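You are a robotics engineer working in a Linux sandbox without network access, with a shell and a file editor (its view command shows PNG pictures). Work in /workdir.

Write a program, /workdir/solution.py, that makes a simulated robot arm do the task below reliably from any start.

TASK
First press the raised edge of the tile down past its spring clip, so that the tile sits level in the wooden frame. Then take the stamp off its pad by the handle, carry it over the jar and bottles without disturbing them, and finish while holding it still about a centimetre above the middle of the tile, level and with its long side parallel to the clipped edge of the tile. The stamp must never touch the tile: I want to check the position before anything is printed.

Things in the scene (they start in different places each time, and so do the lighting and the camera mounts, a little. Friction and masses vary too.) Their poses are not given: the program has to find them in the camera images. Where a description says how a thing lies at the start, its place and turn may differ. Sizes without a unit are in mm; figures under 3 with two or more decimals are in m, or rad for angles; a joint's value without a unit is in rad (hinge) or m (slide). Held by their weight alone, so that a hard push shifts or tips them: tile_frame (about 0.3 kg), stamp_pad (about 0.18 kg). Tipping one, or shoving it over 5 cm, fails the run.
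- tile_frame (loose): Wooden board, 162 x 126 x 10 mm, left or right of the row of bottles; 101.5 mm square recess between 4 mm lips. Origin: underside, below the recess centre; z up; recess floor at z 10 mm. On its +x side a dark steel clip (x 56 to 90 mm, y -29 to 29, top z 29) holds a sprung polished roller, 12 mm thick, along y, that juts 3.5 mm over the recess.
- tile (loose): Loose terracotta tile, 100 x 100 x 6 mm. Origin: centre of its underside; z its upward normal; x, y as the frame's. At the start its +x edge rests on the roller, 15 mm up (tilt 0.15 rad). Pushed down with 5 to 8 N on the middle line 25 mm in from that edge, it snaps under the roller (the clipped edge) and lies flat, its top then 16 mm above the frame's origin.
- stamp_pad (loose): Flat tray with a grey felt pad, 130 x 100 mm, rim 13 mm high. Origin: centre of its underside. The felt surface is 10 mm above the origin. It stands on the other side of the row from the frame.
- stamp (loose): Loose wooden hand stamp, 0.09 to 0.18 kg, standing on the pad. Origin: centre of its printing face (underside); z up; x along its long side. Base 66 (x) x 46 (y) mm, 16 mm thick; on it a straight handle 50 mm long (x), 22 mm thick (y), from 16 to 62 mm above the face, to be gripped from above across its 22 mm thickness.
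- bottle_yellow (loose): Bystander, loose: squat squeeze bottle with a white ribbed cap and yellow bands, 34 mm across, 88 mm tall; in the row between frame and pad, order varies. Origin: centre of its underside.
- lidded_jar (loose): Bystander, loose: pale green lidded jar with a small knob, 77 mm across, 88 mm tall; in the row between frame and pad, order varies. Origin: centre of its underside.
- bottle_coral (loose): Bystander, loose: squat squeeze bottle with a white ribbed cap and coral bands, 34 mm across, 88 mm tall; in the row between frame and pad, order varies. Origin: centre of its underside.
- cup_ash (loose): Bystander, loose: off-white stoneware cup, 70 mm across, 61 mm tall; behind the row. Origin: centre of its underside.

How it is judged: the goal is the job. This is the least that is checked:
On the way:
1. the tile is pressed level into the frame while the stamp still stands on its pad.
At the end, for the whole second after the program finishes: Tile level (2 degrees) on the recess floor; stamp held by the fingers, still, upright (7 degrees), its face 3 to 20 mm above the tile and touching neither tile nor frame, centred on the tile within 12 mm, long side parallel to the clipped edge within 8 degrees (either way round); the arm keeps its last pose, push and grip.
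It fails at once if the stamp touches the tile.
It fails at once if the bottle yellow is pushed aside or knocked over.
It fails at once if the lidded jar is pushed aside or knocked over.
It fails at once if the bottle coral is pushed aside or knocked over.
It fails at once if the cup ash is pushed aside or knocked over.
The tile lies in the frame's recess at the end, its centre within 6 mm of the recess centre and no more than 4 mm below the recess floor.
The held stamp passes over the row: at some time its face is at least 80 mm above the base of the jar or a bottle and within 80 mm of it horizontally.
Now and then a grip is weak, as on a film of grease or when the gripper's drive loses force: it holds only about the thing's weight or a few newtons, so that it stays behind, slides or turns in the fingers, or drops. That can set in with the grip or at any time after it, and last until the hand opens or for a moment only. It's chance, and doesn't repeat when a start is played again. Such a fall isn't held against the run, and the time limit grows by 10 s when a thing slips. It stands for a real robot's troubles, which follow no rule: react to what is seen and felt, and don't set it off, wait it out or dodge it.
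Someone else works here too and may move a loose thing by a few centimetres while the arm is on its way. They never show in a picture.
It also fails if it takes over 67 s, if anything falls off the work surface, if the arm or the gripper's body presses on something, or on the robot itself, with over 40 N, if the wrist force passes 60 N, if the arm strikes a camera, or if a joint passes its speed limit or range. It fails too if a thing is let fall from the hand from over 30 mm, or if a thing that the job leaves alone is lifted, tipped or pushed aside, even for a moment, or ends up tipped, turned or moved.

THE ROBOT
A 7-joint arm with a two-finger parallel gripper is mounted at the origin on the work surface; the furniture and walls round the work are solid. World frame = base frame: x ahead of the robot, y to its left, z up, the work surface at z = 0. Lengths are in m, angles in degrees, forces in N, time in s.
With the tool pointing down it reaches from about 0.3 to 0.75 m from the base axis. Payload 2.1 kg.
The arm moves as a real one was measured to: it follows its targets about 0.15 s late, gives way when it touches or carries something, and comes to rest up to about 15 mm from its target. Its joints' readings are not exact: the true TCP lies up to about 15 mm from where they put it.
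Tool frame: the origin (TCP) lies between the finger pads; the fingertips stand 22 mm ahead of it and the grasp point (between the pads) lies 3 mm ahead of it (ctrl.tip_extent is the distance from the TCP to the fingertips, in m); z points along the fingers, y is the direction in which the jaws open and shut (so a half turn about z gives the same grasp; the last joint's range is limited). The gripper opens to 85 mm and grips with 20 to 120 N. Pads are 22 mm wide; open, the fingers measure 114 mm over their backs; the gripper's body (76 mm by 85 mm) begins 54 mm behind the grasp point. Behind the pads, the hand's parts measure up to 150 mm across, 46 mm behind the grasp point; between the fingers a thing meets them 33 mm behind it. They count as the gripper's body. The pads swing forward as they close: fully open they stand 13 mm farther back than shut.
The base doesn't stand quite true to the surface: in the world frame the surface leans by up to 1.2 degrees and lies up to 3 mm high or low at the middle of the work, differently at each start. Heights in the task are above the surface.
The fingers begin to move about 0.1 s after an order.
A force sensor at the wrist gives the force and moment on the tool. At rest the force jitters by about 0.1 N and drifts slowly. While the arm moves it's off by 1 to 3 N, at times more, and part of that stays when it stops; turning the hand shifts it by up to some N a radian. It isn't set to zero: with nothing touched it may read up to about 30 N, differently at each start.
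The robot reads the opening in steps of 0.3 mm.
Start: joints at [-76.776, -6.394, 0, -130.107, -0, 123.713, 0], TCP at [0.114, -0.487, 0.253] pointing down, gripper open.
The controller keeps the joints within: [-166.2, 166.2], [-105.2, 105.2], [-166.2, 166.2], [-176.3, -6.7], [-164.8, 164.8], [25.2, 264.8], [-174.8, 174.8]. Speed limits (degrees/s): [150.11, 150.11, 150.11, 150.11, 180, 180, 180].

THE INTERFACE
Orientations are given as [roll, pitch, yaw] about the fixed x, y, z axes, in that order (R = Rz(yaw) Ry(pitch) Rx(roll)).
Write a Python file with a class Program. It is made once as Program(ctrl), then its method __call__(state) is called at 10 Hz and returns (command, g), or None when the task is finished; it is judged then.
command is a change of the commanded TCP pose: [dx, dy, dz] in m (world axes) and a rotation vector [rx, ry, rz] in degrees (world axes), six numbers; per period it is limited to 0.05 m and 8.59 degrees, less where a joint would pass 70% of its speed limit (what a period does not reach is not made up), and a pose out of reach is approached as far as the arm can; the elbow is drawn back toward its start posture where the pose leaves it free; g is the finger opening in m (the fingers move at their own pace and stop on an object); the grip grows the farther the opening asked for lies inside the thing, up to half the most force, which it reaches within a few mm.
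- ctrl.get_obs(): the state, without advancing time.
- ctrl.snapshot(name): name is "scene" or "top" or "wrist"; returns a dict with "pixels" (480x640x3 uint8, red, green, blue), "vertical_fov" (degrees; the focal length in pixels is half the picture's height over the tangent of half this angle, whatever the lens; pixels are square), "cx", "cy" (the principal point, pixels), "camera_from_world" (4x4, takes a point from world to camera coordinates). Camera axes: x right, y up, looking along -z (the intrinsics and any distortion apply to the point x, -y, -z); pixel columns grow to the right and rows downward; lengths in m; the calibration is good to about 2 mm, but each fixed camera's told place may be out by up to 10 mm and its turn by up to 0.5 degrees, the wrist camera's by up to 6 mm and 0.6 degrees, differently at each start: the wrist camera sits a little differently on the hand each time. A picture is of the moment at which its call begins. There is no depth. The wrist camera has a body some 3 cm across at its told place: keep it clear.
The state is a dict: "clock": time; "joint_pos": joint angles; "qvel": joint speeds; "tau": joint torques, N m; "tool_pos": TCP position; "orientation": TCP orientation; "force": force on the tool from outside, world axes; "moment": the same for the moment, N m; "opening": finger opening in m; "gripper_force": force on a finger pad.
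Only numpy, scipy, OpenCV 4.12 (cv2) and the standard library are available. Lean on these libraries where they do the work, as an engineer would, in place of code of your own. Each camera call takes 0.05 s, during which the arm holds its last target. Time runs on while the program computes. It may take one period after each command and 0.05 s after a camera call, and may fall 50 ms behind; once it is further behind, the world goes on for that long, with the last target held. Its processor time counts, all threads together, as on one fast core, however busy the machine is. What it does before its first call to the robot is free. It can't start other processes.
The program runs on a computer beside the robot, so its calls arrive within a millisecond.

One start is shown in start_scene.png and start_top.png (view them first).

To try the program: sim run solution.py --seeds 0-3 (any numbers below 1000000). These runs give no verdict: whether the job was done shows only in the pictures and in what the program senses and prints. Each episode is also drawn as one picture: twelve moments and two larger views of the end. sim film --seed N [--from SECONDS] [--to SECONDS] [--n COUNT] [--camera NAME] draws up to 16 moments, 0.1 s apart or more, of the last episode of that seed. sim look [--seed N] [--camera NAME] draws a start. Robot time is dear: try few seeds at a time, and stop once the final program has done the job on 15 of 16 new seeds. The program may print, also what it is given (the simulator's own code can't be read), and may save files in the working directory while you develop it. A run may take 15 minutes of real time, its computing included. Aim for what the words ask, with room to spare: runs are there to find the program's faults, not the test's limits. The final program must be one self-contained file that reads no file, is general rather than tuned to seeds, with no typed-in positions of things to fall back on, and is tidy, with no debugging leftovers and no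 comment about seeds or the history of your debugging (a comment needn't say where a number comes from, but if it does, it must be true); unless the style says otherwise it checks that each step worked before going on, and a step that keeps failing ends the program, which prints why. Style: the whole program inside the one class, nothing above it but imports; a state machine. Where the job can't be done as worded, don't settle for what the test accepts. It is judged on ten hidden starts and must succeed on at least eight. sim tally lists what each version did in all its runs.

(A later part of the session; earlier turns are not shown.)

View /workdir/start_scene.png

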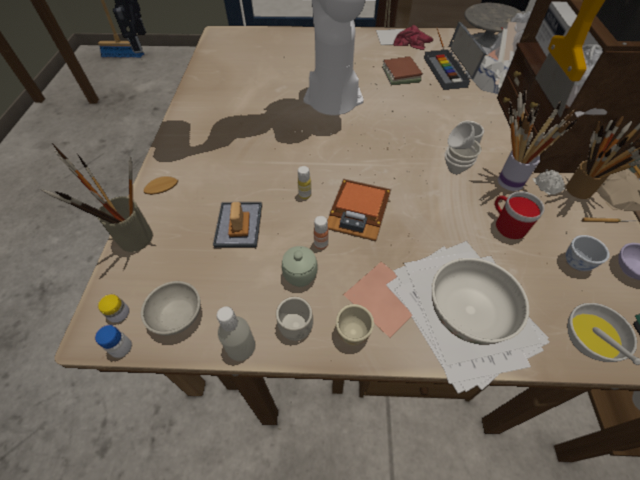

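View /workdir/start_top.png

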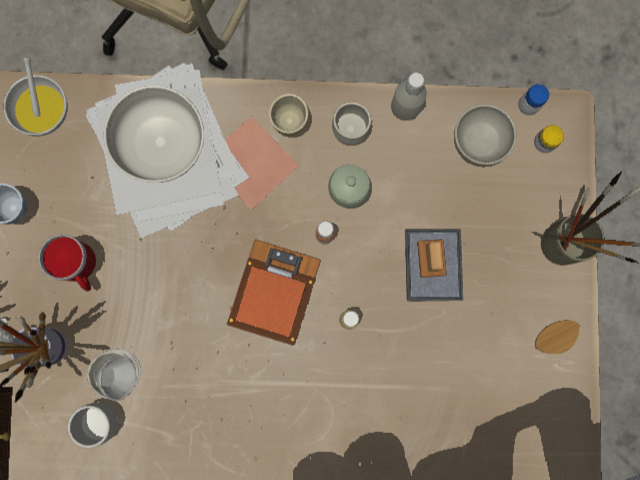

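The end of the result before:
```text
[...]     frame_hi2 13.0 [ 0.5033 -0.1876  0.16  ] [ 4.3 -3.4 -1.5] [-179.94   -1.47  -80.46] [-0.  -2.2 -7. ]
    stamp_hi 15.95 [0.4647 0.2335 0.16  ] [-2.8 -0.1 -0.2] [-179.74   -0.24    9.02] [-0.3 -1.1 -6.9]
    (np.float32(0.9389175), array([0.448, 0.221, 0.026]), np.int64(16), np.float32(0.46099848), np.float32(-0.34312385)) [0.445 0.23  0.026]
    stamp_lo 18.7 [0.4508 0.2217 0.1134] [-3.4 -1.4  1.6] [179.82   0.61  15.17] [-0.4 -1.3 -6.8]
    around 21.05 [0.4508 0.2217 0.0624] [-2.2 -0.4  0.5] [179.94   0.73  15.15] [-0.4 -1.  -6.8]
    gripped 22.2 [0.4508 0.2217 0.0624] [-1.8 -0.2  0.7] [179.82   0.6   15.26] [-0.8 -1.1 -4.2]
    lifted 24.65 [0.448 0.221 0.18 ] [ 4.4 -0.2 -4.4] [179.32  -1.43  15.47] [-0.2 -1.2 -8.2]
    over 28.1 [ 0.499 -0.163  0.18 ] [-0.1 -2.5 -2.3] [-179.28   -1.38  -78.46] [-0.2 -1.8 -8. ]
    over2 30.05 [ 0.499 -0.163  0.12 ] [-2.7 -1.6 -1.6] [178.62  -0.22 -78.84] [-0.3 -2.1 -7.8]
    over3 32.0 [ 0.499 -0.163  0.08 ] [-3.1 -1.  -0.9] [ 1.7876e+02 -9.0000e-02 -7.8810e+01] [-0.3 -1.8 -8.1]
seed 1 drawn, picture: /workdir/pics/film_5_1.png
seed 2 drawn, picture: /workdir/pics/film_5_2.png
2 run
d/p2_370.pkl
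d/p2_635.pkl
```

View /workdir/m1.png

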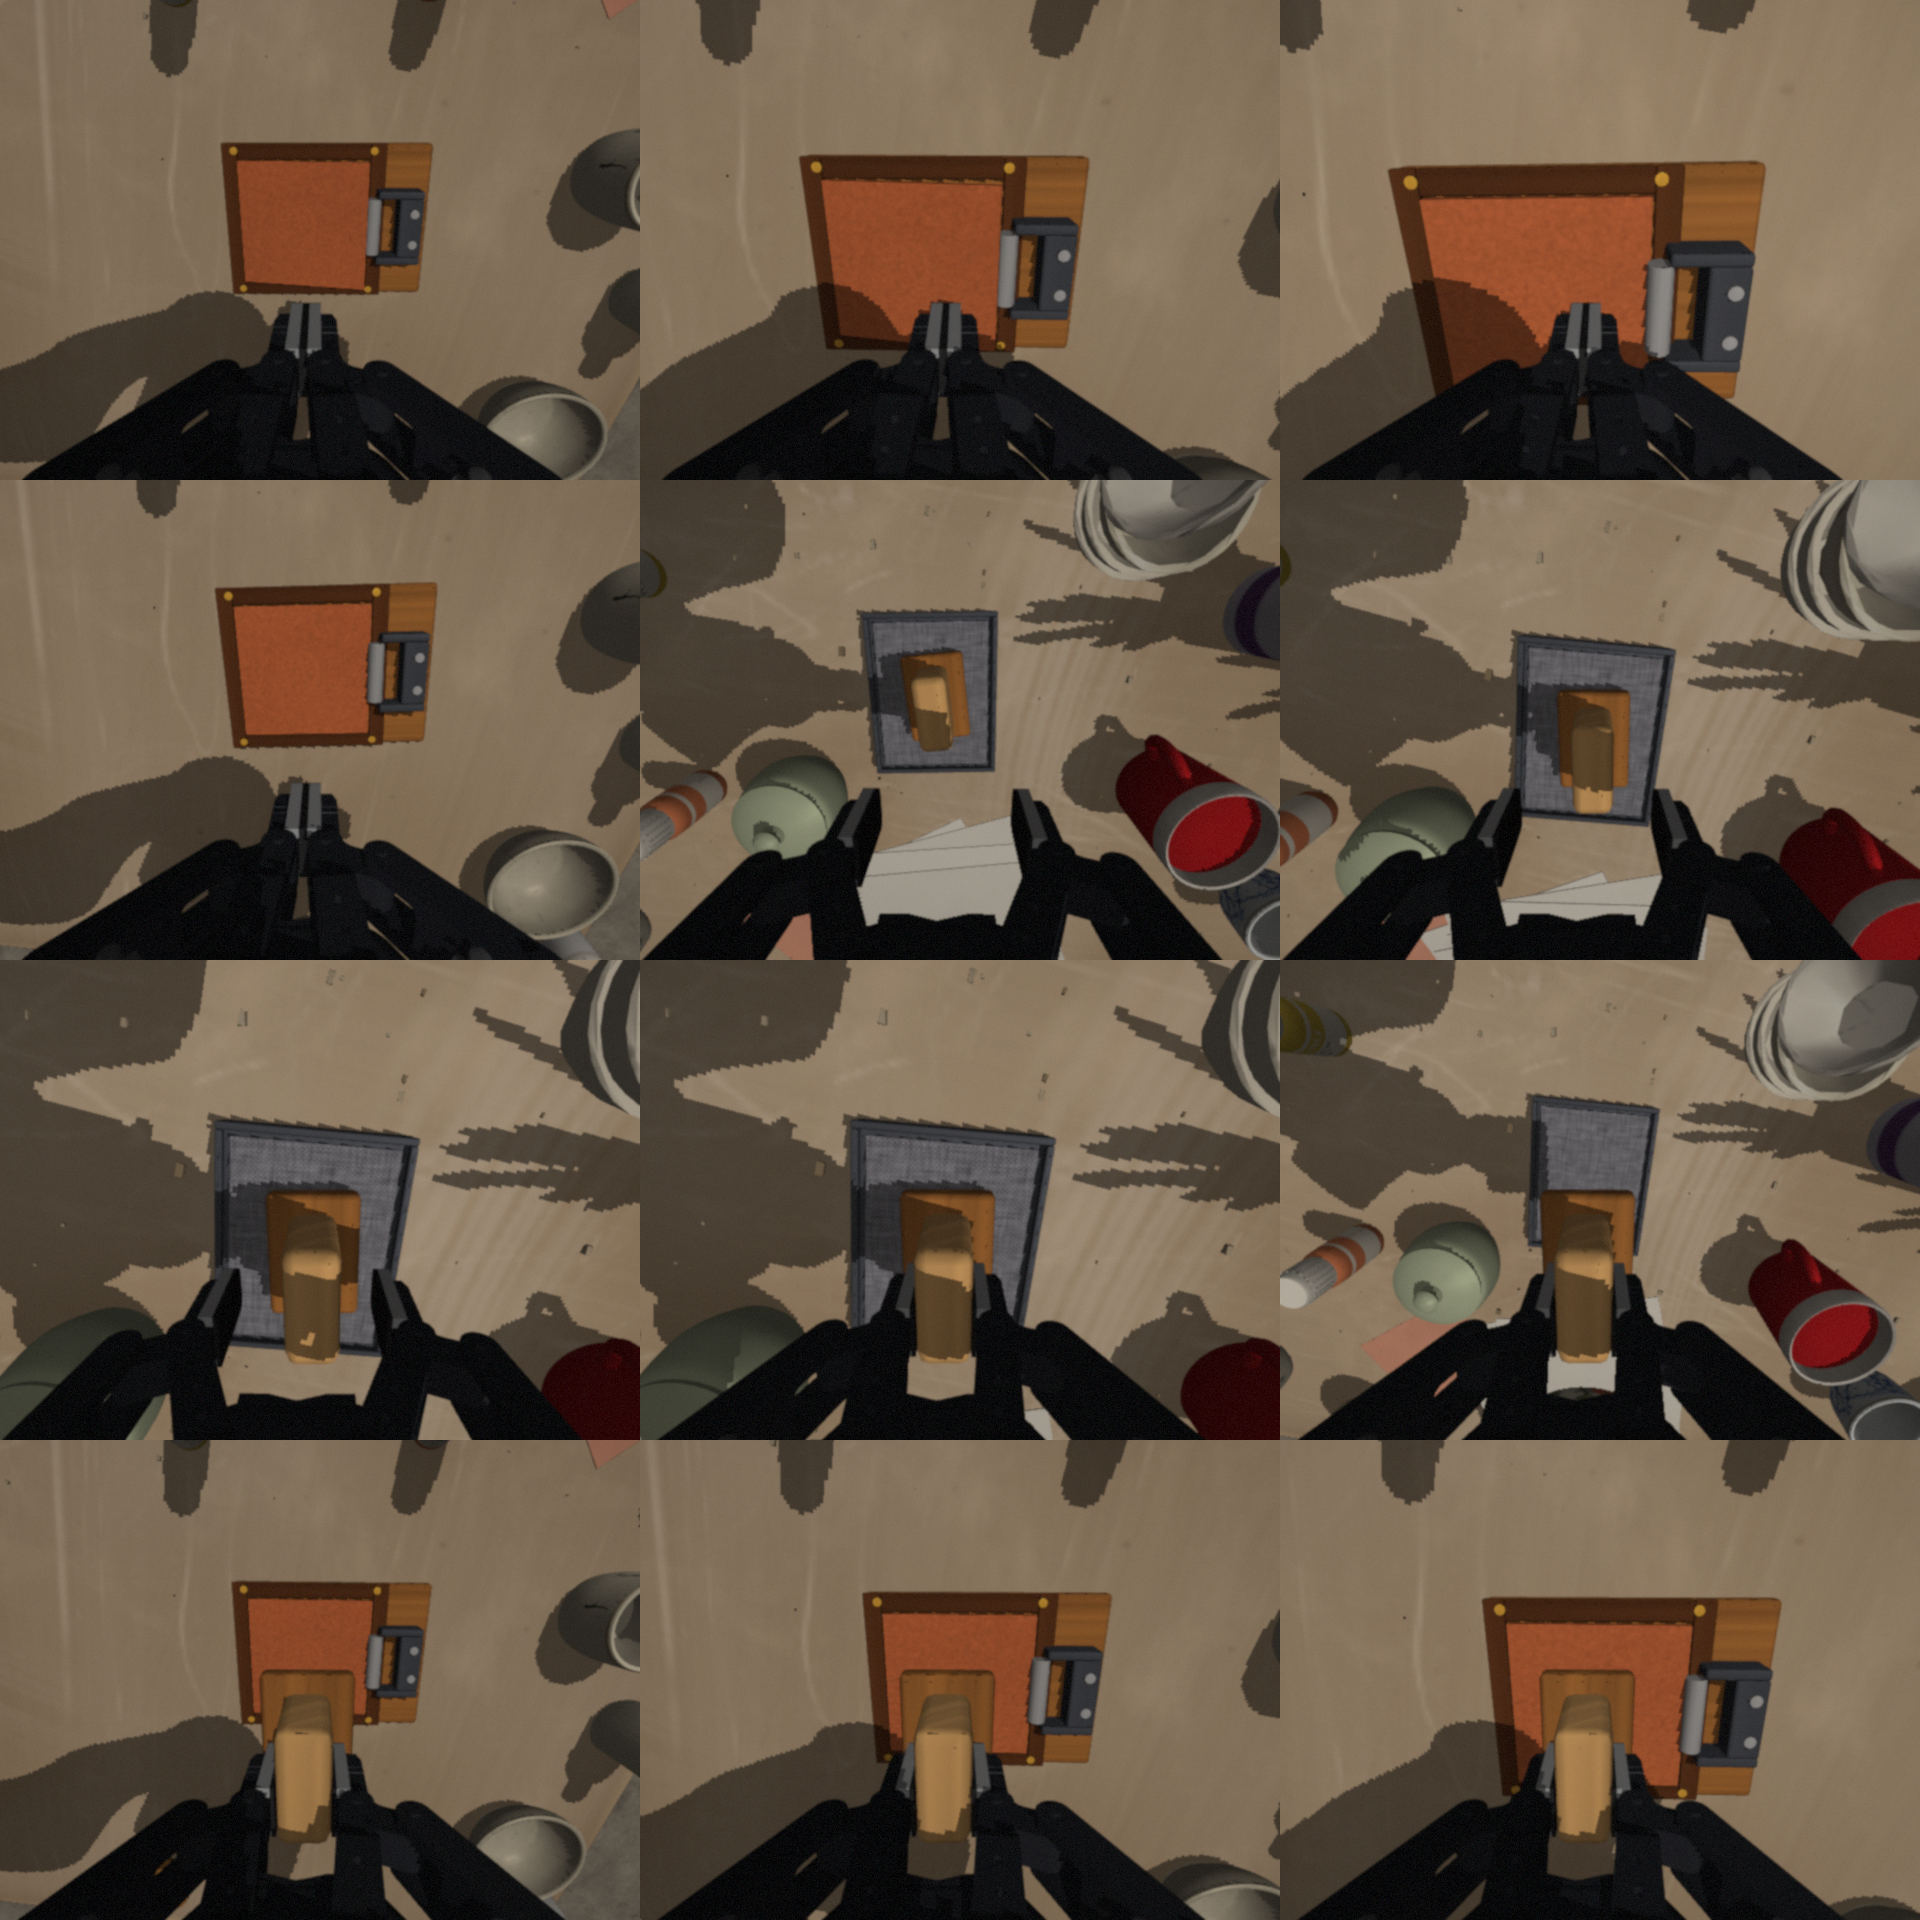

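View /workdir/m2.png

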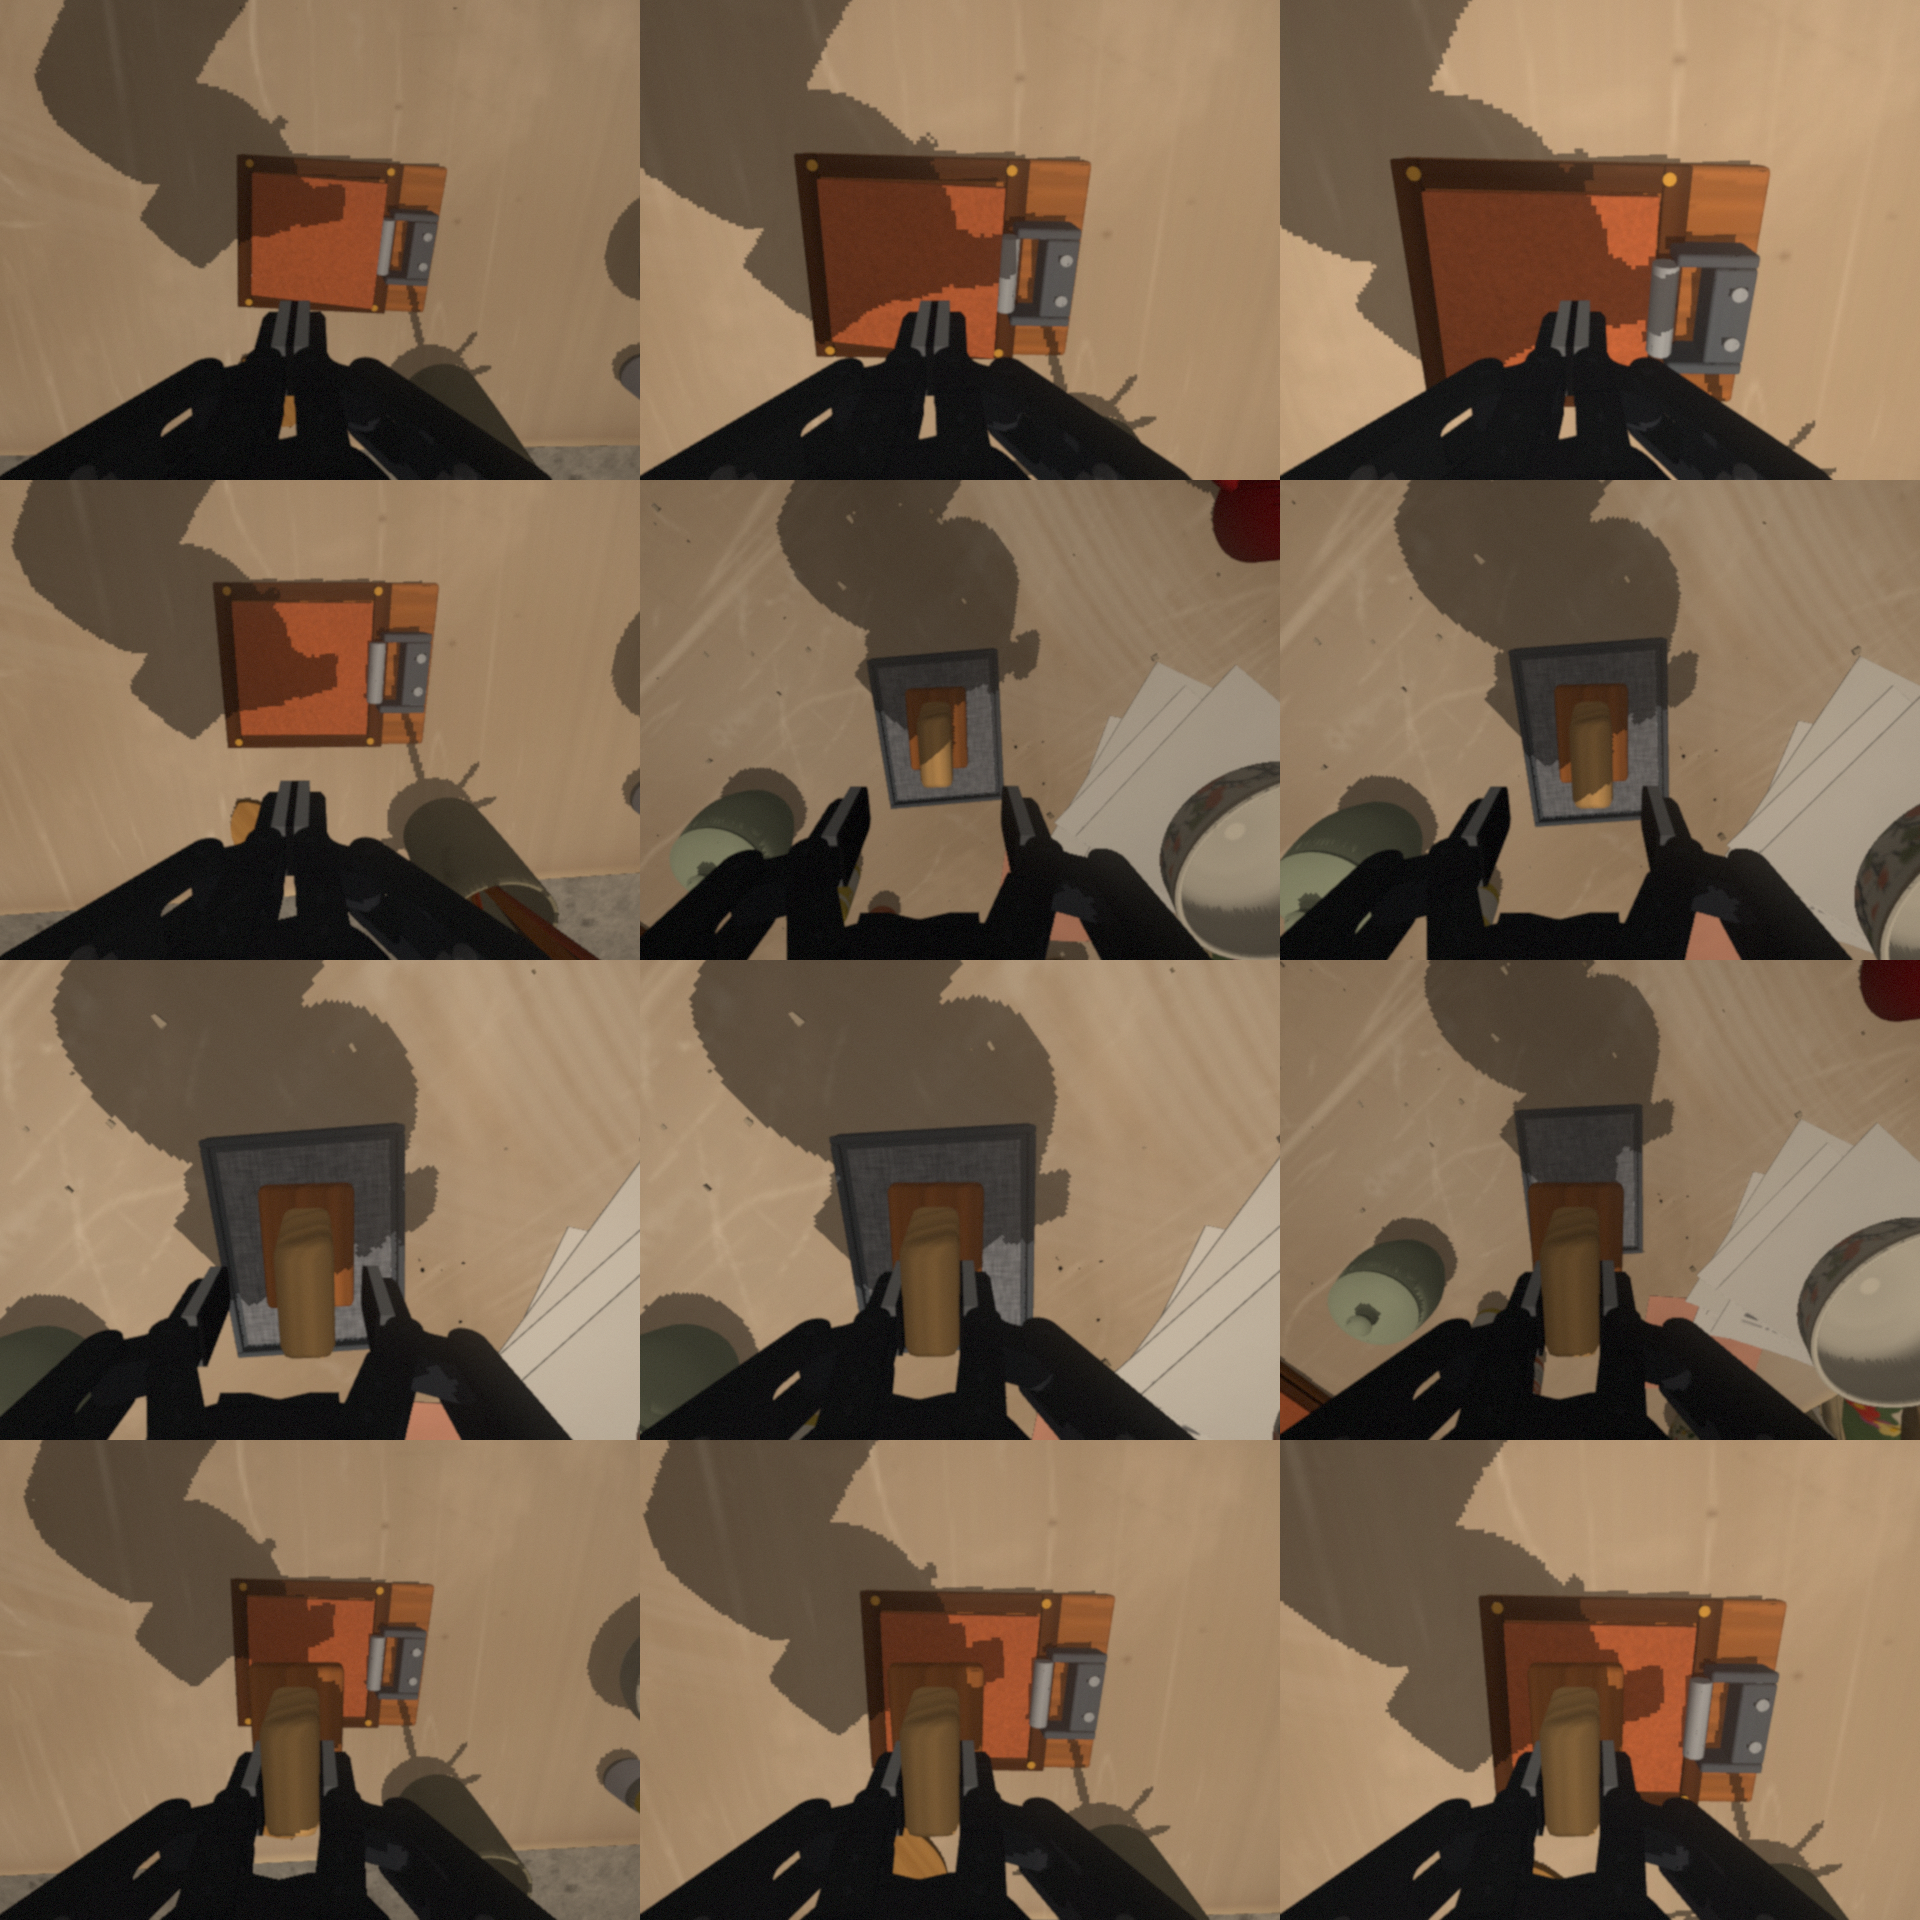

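```bash
cd /workdir; python3 -c "
import pickle,cv2,numpy as np,glob
np.set_printoptions(precision=1,suppress=True,linewidth=200)
O=[]
for f in sorted(glob.glob('d/p2*')):
  log,pics=pickle.load(open(f,'rb'))
  for i,(st,p,e,g) in enumerate(log):
    t=st['clock']
    if 8.3<t<11 or (21<t<24 and i%2==0): print('%.2f'%t,p*1e3,st['tool_pos']*1e3,st['force'],'%.1f %.1f'%(st['opening']*1e3,st['gripper_force']))
  O.append(np.hstack([pics[i][2]['wrist']['pixels'][210:420,235:375,::-1] for i in (7,8,12)]))
cv2.imwrite('m1.png',cv2.resize(np.vstack(O),None,fx=4,fy=4,interpolation=cv2.INTER_CUBIC))
"
```

View /workdir/m1.png

View /workdir/pics/film_5_1.png

```text
8.35 [ 525.9 -159.5   55.3] [ 519.4 -159.7   60.6] [-0.1 -1.8 -6.8] 0.0 0.0
8.45 [ 525.9 -159.5   53.8] [ 519.4 -159.7   59.1] [ 0.4 -2.2 -7. ] 0.0 0.0
8.55 [ 525.9 -159.5   52.3] [ 519.4 -159.7   57.7] [ 0.1 -1.9 -7.1] 0.0 0.0
8.65 [ 525.9 -159.5   50.8] [ 519.4 -159.7   56.2] [ 0.  -2.1 -6.9] 0.0 0.0
8.75 [ 525.9 -159.5   49.3] [ 519.5 -159.6   54.7] [ 0.1 -2.  -7.3] 0.0 0.0
8.85 [ 525.9 -159.5   47.8] [ 519.5 -159.6   53.2] [-0.2 -1.9 -6.7] 0.0 0.0
8.95 [ 525.9 -159.5   46.3] [ 519.5 -159.6   51.7] [-0.3 -1.9 -7.2] 0.0 0.0
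9.05 [ 525.9 -159.5   44.8] [ 519.5 -159.6   50.2] [-0.1 -2.1 -6.8] 0.0 0.0
9.15 [ 525.9 -159.5   43.3] [ 519.6 -159.6   49.6] [-1.7 -1.6 -3.6] -0.0 1.7
9.25 [ 525.9 -159.5   41.8] [ 519.6 -159.6   49.5] [-1.6 -1.5 -3.1] -0.0 2.0
9.35 [ 525.9 -159.5   40.3] [ 519.6 -159.6   49.3] [-0.9 -1.5 -3. ] -0.0 1.9
9.45 [ 525.9 -159.5   38.8] [ 519.7 -159.5   48.2] [-0.3 -1.7 -4.4] -0.0 1.1
9.55 [ 525.9 -159.5   37.3] [ 519.8 -159.3   45.6] [ 0.2 -1.9 -6.9] 0.0 0.0
9.65 [ 525.9 -159.5   35.8] [ 519.4 -159.2   41.9] [ 0.4 -2.4 -6.7] 0.0 0.0
9.75 [ 525.9 -159.5   34.3] [ 519.3 -159.4   39.1] [ 0.  -2.1 -7.2] 0.0 0.0
9.85 [ 525.9 -159.5   32.8] [ 520.1 -159.6   38.7] [-0.  -1.9 -6.7] -0.0 0.0
9.95 [ 525.9 -159.5   31.3] [ 520.2 -159.6   38.6] [-1.3 -1.5 -3.6] -0.0 1.8
10.05 [ 525.9 -159.5   29.8] [ 520.2 -159.6   38.6] [-1.3 -1.7 -2.3] -0.0 2.3
10.15 [ 525.9 -159.5   28.3] [ 520.2 -159.5   38.5] [-1.6 -1.5 -1.1] -0.0 3.1
10.25 [ 525.9 -159.5   26.8] [ 520.2 -159.5   38.5] [-2.  -1.5  0.3] -0.0 3.8
10.35 [ 525.9 -159.5   25.3] [ 520.1 -159.5   38.4] [-2.5 -1.3  1.9] -0.0 4.5
10.45 [ 525.9 -159.5   23.8] [ 520.1 -159.5   38.4] [-2.8 -1.2  3.5] -0.0 5.3
10.55 [ 525.9 -159.5   22.3] [ 520.1 -159.5   38.4] [-3.2 -1.   5. ] -0.0 6.1
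10.65 [ 525.9 -159.5   20.8] [ 520.1 -159.5   38.3] [-3.5 -1.   6.6] -0.0 6.9
10.75 [ 525.9 -159.5   20.8] [ 520.1 -159.5   38.3] [-3.9 -0.8  7.9] -0.0 7.6
10.85 [ 525.9 -159.5   20.8] [ 520.1 -159.5   38.3] [-4.2 -0.9  9.3] -0.0 8.2
10.95 [ 525.9 -159.5   20.8] [ 520.1 -159.5   38.3] [-4.3 -0.9  9.7] -0.0 8.4
21.05 [450.8 221.7  62.4] [448.6 221.4  62.9] [-0.4 -1.  -6.8] 60.0 0.0
21.40 [450.8 221.7  62.4] [448.7 221.3  62.9] [-0.4 -1.1 -7.1] 46.8 0.0
21.60 [450.8 221.7  62.4] [449.1 221.6  63.2] [-0.6 -1.2 -6.9] 21.4 58.6
21.80 [450.8 221.7  62.4] [449.1 221.5  63.1] [-0.6 -1.2 -5.9] 21.4 58.7
22.00 [450.8 221.7  62.4] [449.  221.5  63.1] [-0.6 -1.2 -4.8] 21.4 58.8
22.20 [450.8 221.7  63.9] [449.  221.5  63.1] [-0.8 -1.1 -4.2] 21.4 58.8
22.55 [450.5 221.7  74.7] [449.  221.5  63.1] [-0.7 -1.2 -5.1] 21.4 58.9
22.75 [450.1 221.5  92.9] [450.1 221.7  65. ] [-1.  -1.4 -8.8] 21.4 58.6
22.95 [449.6 221.4 115.4] [456.2 224.2  79.8] [-0.5 -1.  -9.5] 21.4 58.6
23.15 [449.  221.3 138.6] [456.9 224.3 102.8] [-0.6 -1.5 -7.6] 21.4 58.6
23.35 [448.5 221.1 159.4] [455.6 223.2 127.6] [-0.  -1.1 -7.7] 21.4 58.6
23.55 [448.1 221.  174.3] [454.7 222.3 149.9] [-0.1 -1.5 -8.2] 21.4 58.6
23.75 [448. 221. 180.] [453.8 221.7 166.8] [ 0.3 -0.6 -7.6] 21.4 58.6
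23.95 [448. 221. 180.] [452.9 221.1 175.2] [-0.5 -1.3 -7.8] 21.4 58.6
8.35 [ 447.3 -300.9   55.5] [ 441.2 -299.4   60.8] [ 0.2 -4.8 -2. ] 0.0 0.0
8.45 [ 447.3 -300.9   54. ] [ 441.2 -299.4   59.3] [ 0.7 -4.6 -2.2] 0.0 0.0
8.55 [ 447.3 -300.9   52.5] [ 441.2 -299.4   57.8] [ 0.3 -4.5 -1.9] 0.0 0.0
8.65 [ 447.3 -300.9   51. ] [ 441.2 -299.4   56.3] [ 0.3 -4.6 -2. ] 0.0 0.0
8.75 [ 447.3 -300.9   49.5] [ 441.2 -299.5   54.8] [ 0.6 -4.7 -1.9] 0.0 0.0
8.85 [ 447.3 -300.9   48. ] [ 441.3 -299.5   53.5] [-0.6 -4.1  1.9] -0.0 2.1
8.95 [ 447.3 -300.9   46.5] [ 441.3 -299.5   53.5] [-1.  -3.7  1.7] -0.0 1.8
9.05 [ 447.3 -300.9   45. ] [ 441.3 -299.5   53.4] [-0.8 -3.9  2.5] -0.0 2.3
9.15 [ 447.3 -300.9   43.5] [ 441.3 -299.5   53.1] [-0.4 -4.1  2.5] -0.0 2.0
9.25 [ 447.3 -300.9   42. ] [ 441.4 -299.5   51.7] [ 0.7 -4.3  0.4] -0.0 0.9
9.35 [ 447.3 -300.9   40.5] [ 441.5 -299.3   48.5] [ 0.4 -5.1 -1.5] 0.0 0.2
9.45 [ 447.3 -300.9   39. ] [ 441.2 -299.2   44.7] [ 0.2 -4.5 -2.2] 0.0 0.0
9.55 [ 447.3 -300.9   37.5] [ 441.8 -299.6   43.7] [ 0.8 -4.5 -1.6] 0.0 0.0
9.65 [ 447.3 -300.9   36. ] [ 442.  -299.7   43.4] [-0.4 -3.9  2.6] 0.0 2.4
9.75 [ 447.3 -300.9   34.5] [ 442.  -299.7   43.4] [-0.6 -3.8  3.3] 0.0 2.5
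9.85 [ 447.3 -300.9   33. ] [ 442.  -299.7   43.4] [-1.  -3.6  4.6] 0.0 3.2
9.95 [ 447.3 -300.9   31.5] [ 442.  -299.7   43.3] [-1.2 -3.5  6. ] 0.0 3.9
10.05 [ 447.3 -300.9   30. ] [ 442.  -299.7   43.3] [-1.4 -3.2  7.6] 0.0 4.7
10.15 [ 447.3 -300.9   28.5] [ 442.  -299.7   43.2] [-1.7 -3.1  9.1] 0.0 5.5
10.25 [ 447.3 -300.9   27. ] [ 441.9 -299.6   43.2] [-2.1 -2.9 10.6] 0.0 6.2
10.35 [ 447.3 -300.9   25.5] [ 441.9 -299.6   43.2] [-2.5 -2.7 12.2] 0.0 7.0
10.45 [ 447.3 -300.9   25.5] [ 441.9 -299.6   43.1] [-2.7 -2.3 13.8] 0.0 7.8
10.55 [ 447.3 -300.9   25.5] [ 441.9 -299.6   43.1] [-2.9 -2.2 15. ] 0.0 8.4
10.65 [ 447.3 -300.9   25.5] [ 441.9 -299.6   43.1] [-3.1 -2.2 15.2] 0.0 8.5
10.75 [ 446.5 -301.6   29.2] [ 441.9 -299.6   43.1] [-3.  -2.1 15.3] 0.0 8.5
21.20 [472.3 137.3  62.8] [469.8 137.4  63.3] [ 2.2 -2.6 -2. ] 31.9 0.8
21.40 [472.3 137.3  62.8] [470.5 137.8  63.7] [ 1.  -3.4  0.3] 21.4 59.1
21.60 [472.3 137.3  62.8] [470.5 137.8  63.7] [ 1.  -3.5  0.3] 21.4 59.1
21.80 [472.3 137.3  62.8] [470.5 137.8  63.7] [ 1.1 -3.3  0.9] 21.4 59.1
22.15 [472.2 137.2  68.5] [470.5 137.8  63.6] [ 1.1 -3.2  1.3] 21.4 59.2
22.35 [471.7 137.2  83.3] [470.6 137.9  63.8] [ 0.9 -3.6 -3.2] 21.4 58.8
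22.55 [471.2 137.2 104. ] [474.1 138.1  70.1] [ 1.1 -4.  -4.9] 21.4 58.7
22.75 [470.5 137.1 127.2] [478.1 139.   89.8] [ 1.8 -4.3 -4.3] 21.4 58.6
22.95 [469.9 137.1 149.6] [477.1 138.4 114.8] [ 1.7 -3.4 -2.8] 21.4 58.6
23.15 [469.3 137.  167.8] [475.7 137.6 138.6] [ 1.1 -4.1 -4.1] 21.4 58.6
23.35 [469.  137.  178.5] [474.8 137.  158.5] [ 0.4 -4.1 -3.3] 21.4 58.6
23.55 [469. 137. 180.] [473.8 136.6 171.5] [ 1.1 -3.8 -3.4] 21.4 58.6
23.75 [469. 137. 180.] [472.9 136.3 175. ] [ 1.4 -3.8 -3.9] 21.4 58.6
23.95 [469. 137. 180.] [472.7 136.2 174.9] [ 1.4 -3.6 -3.9] 21.4 58.6
```

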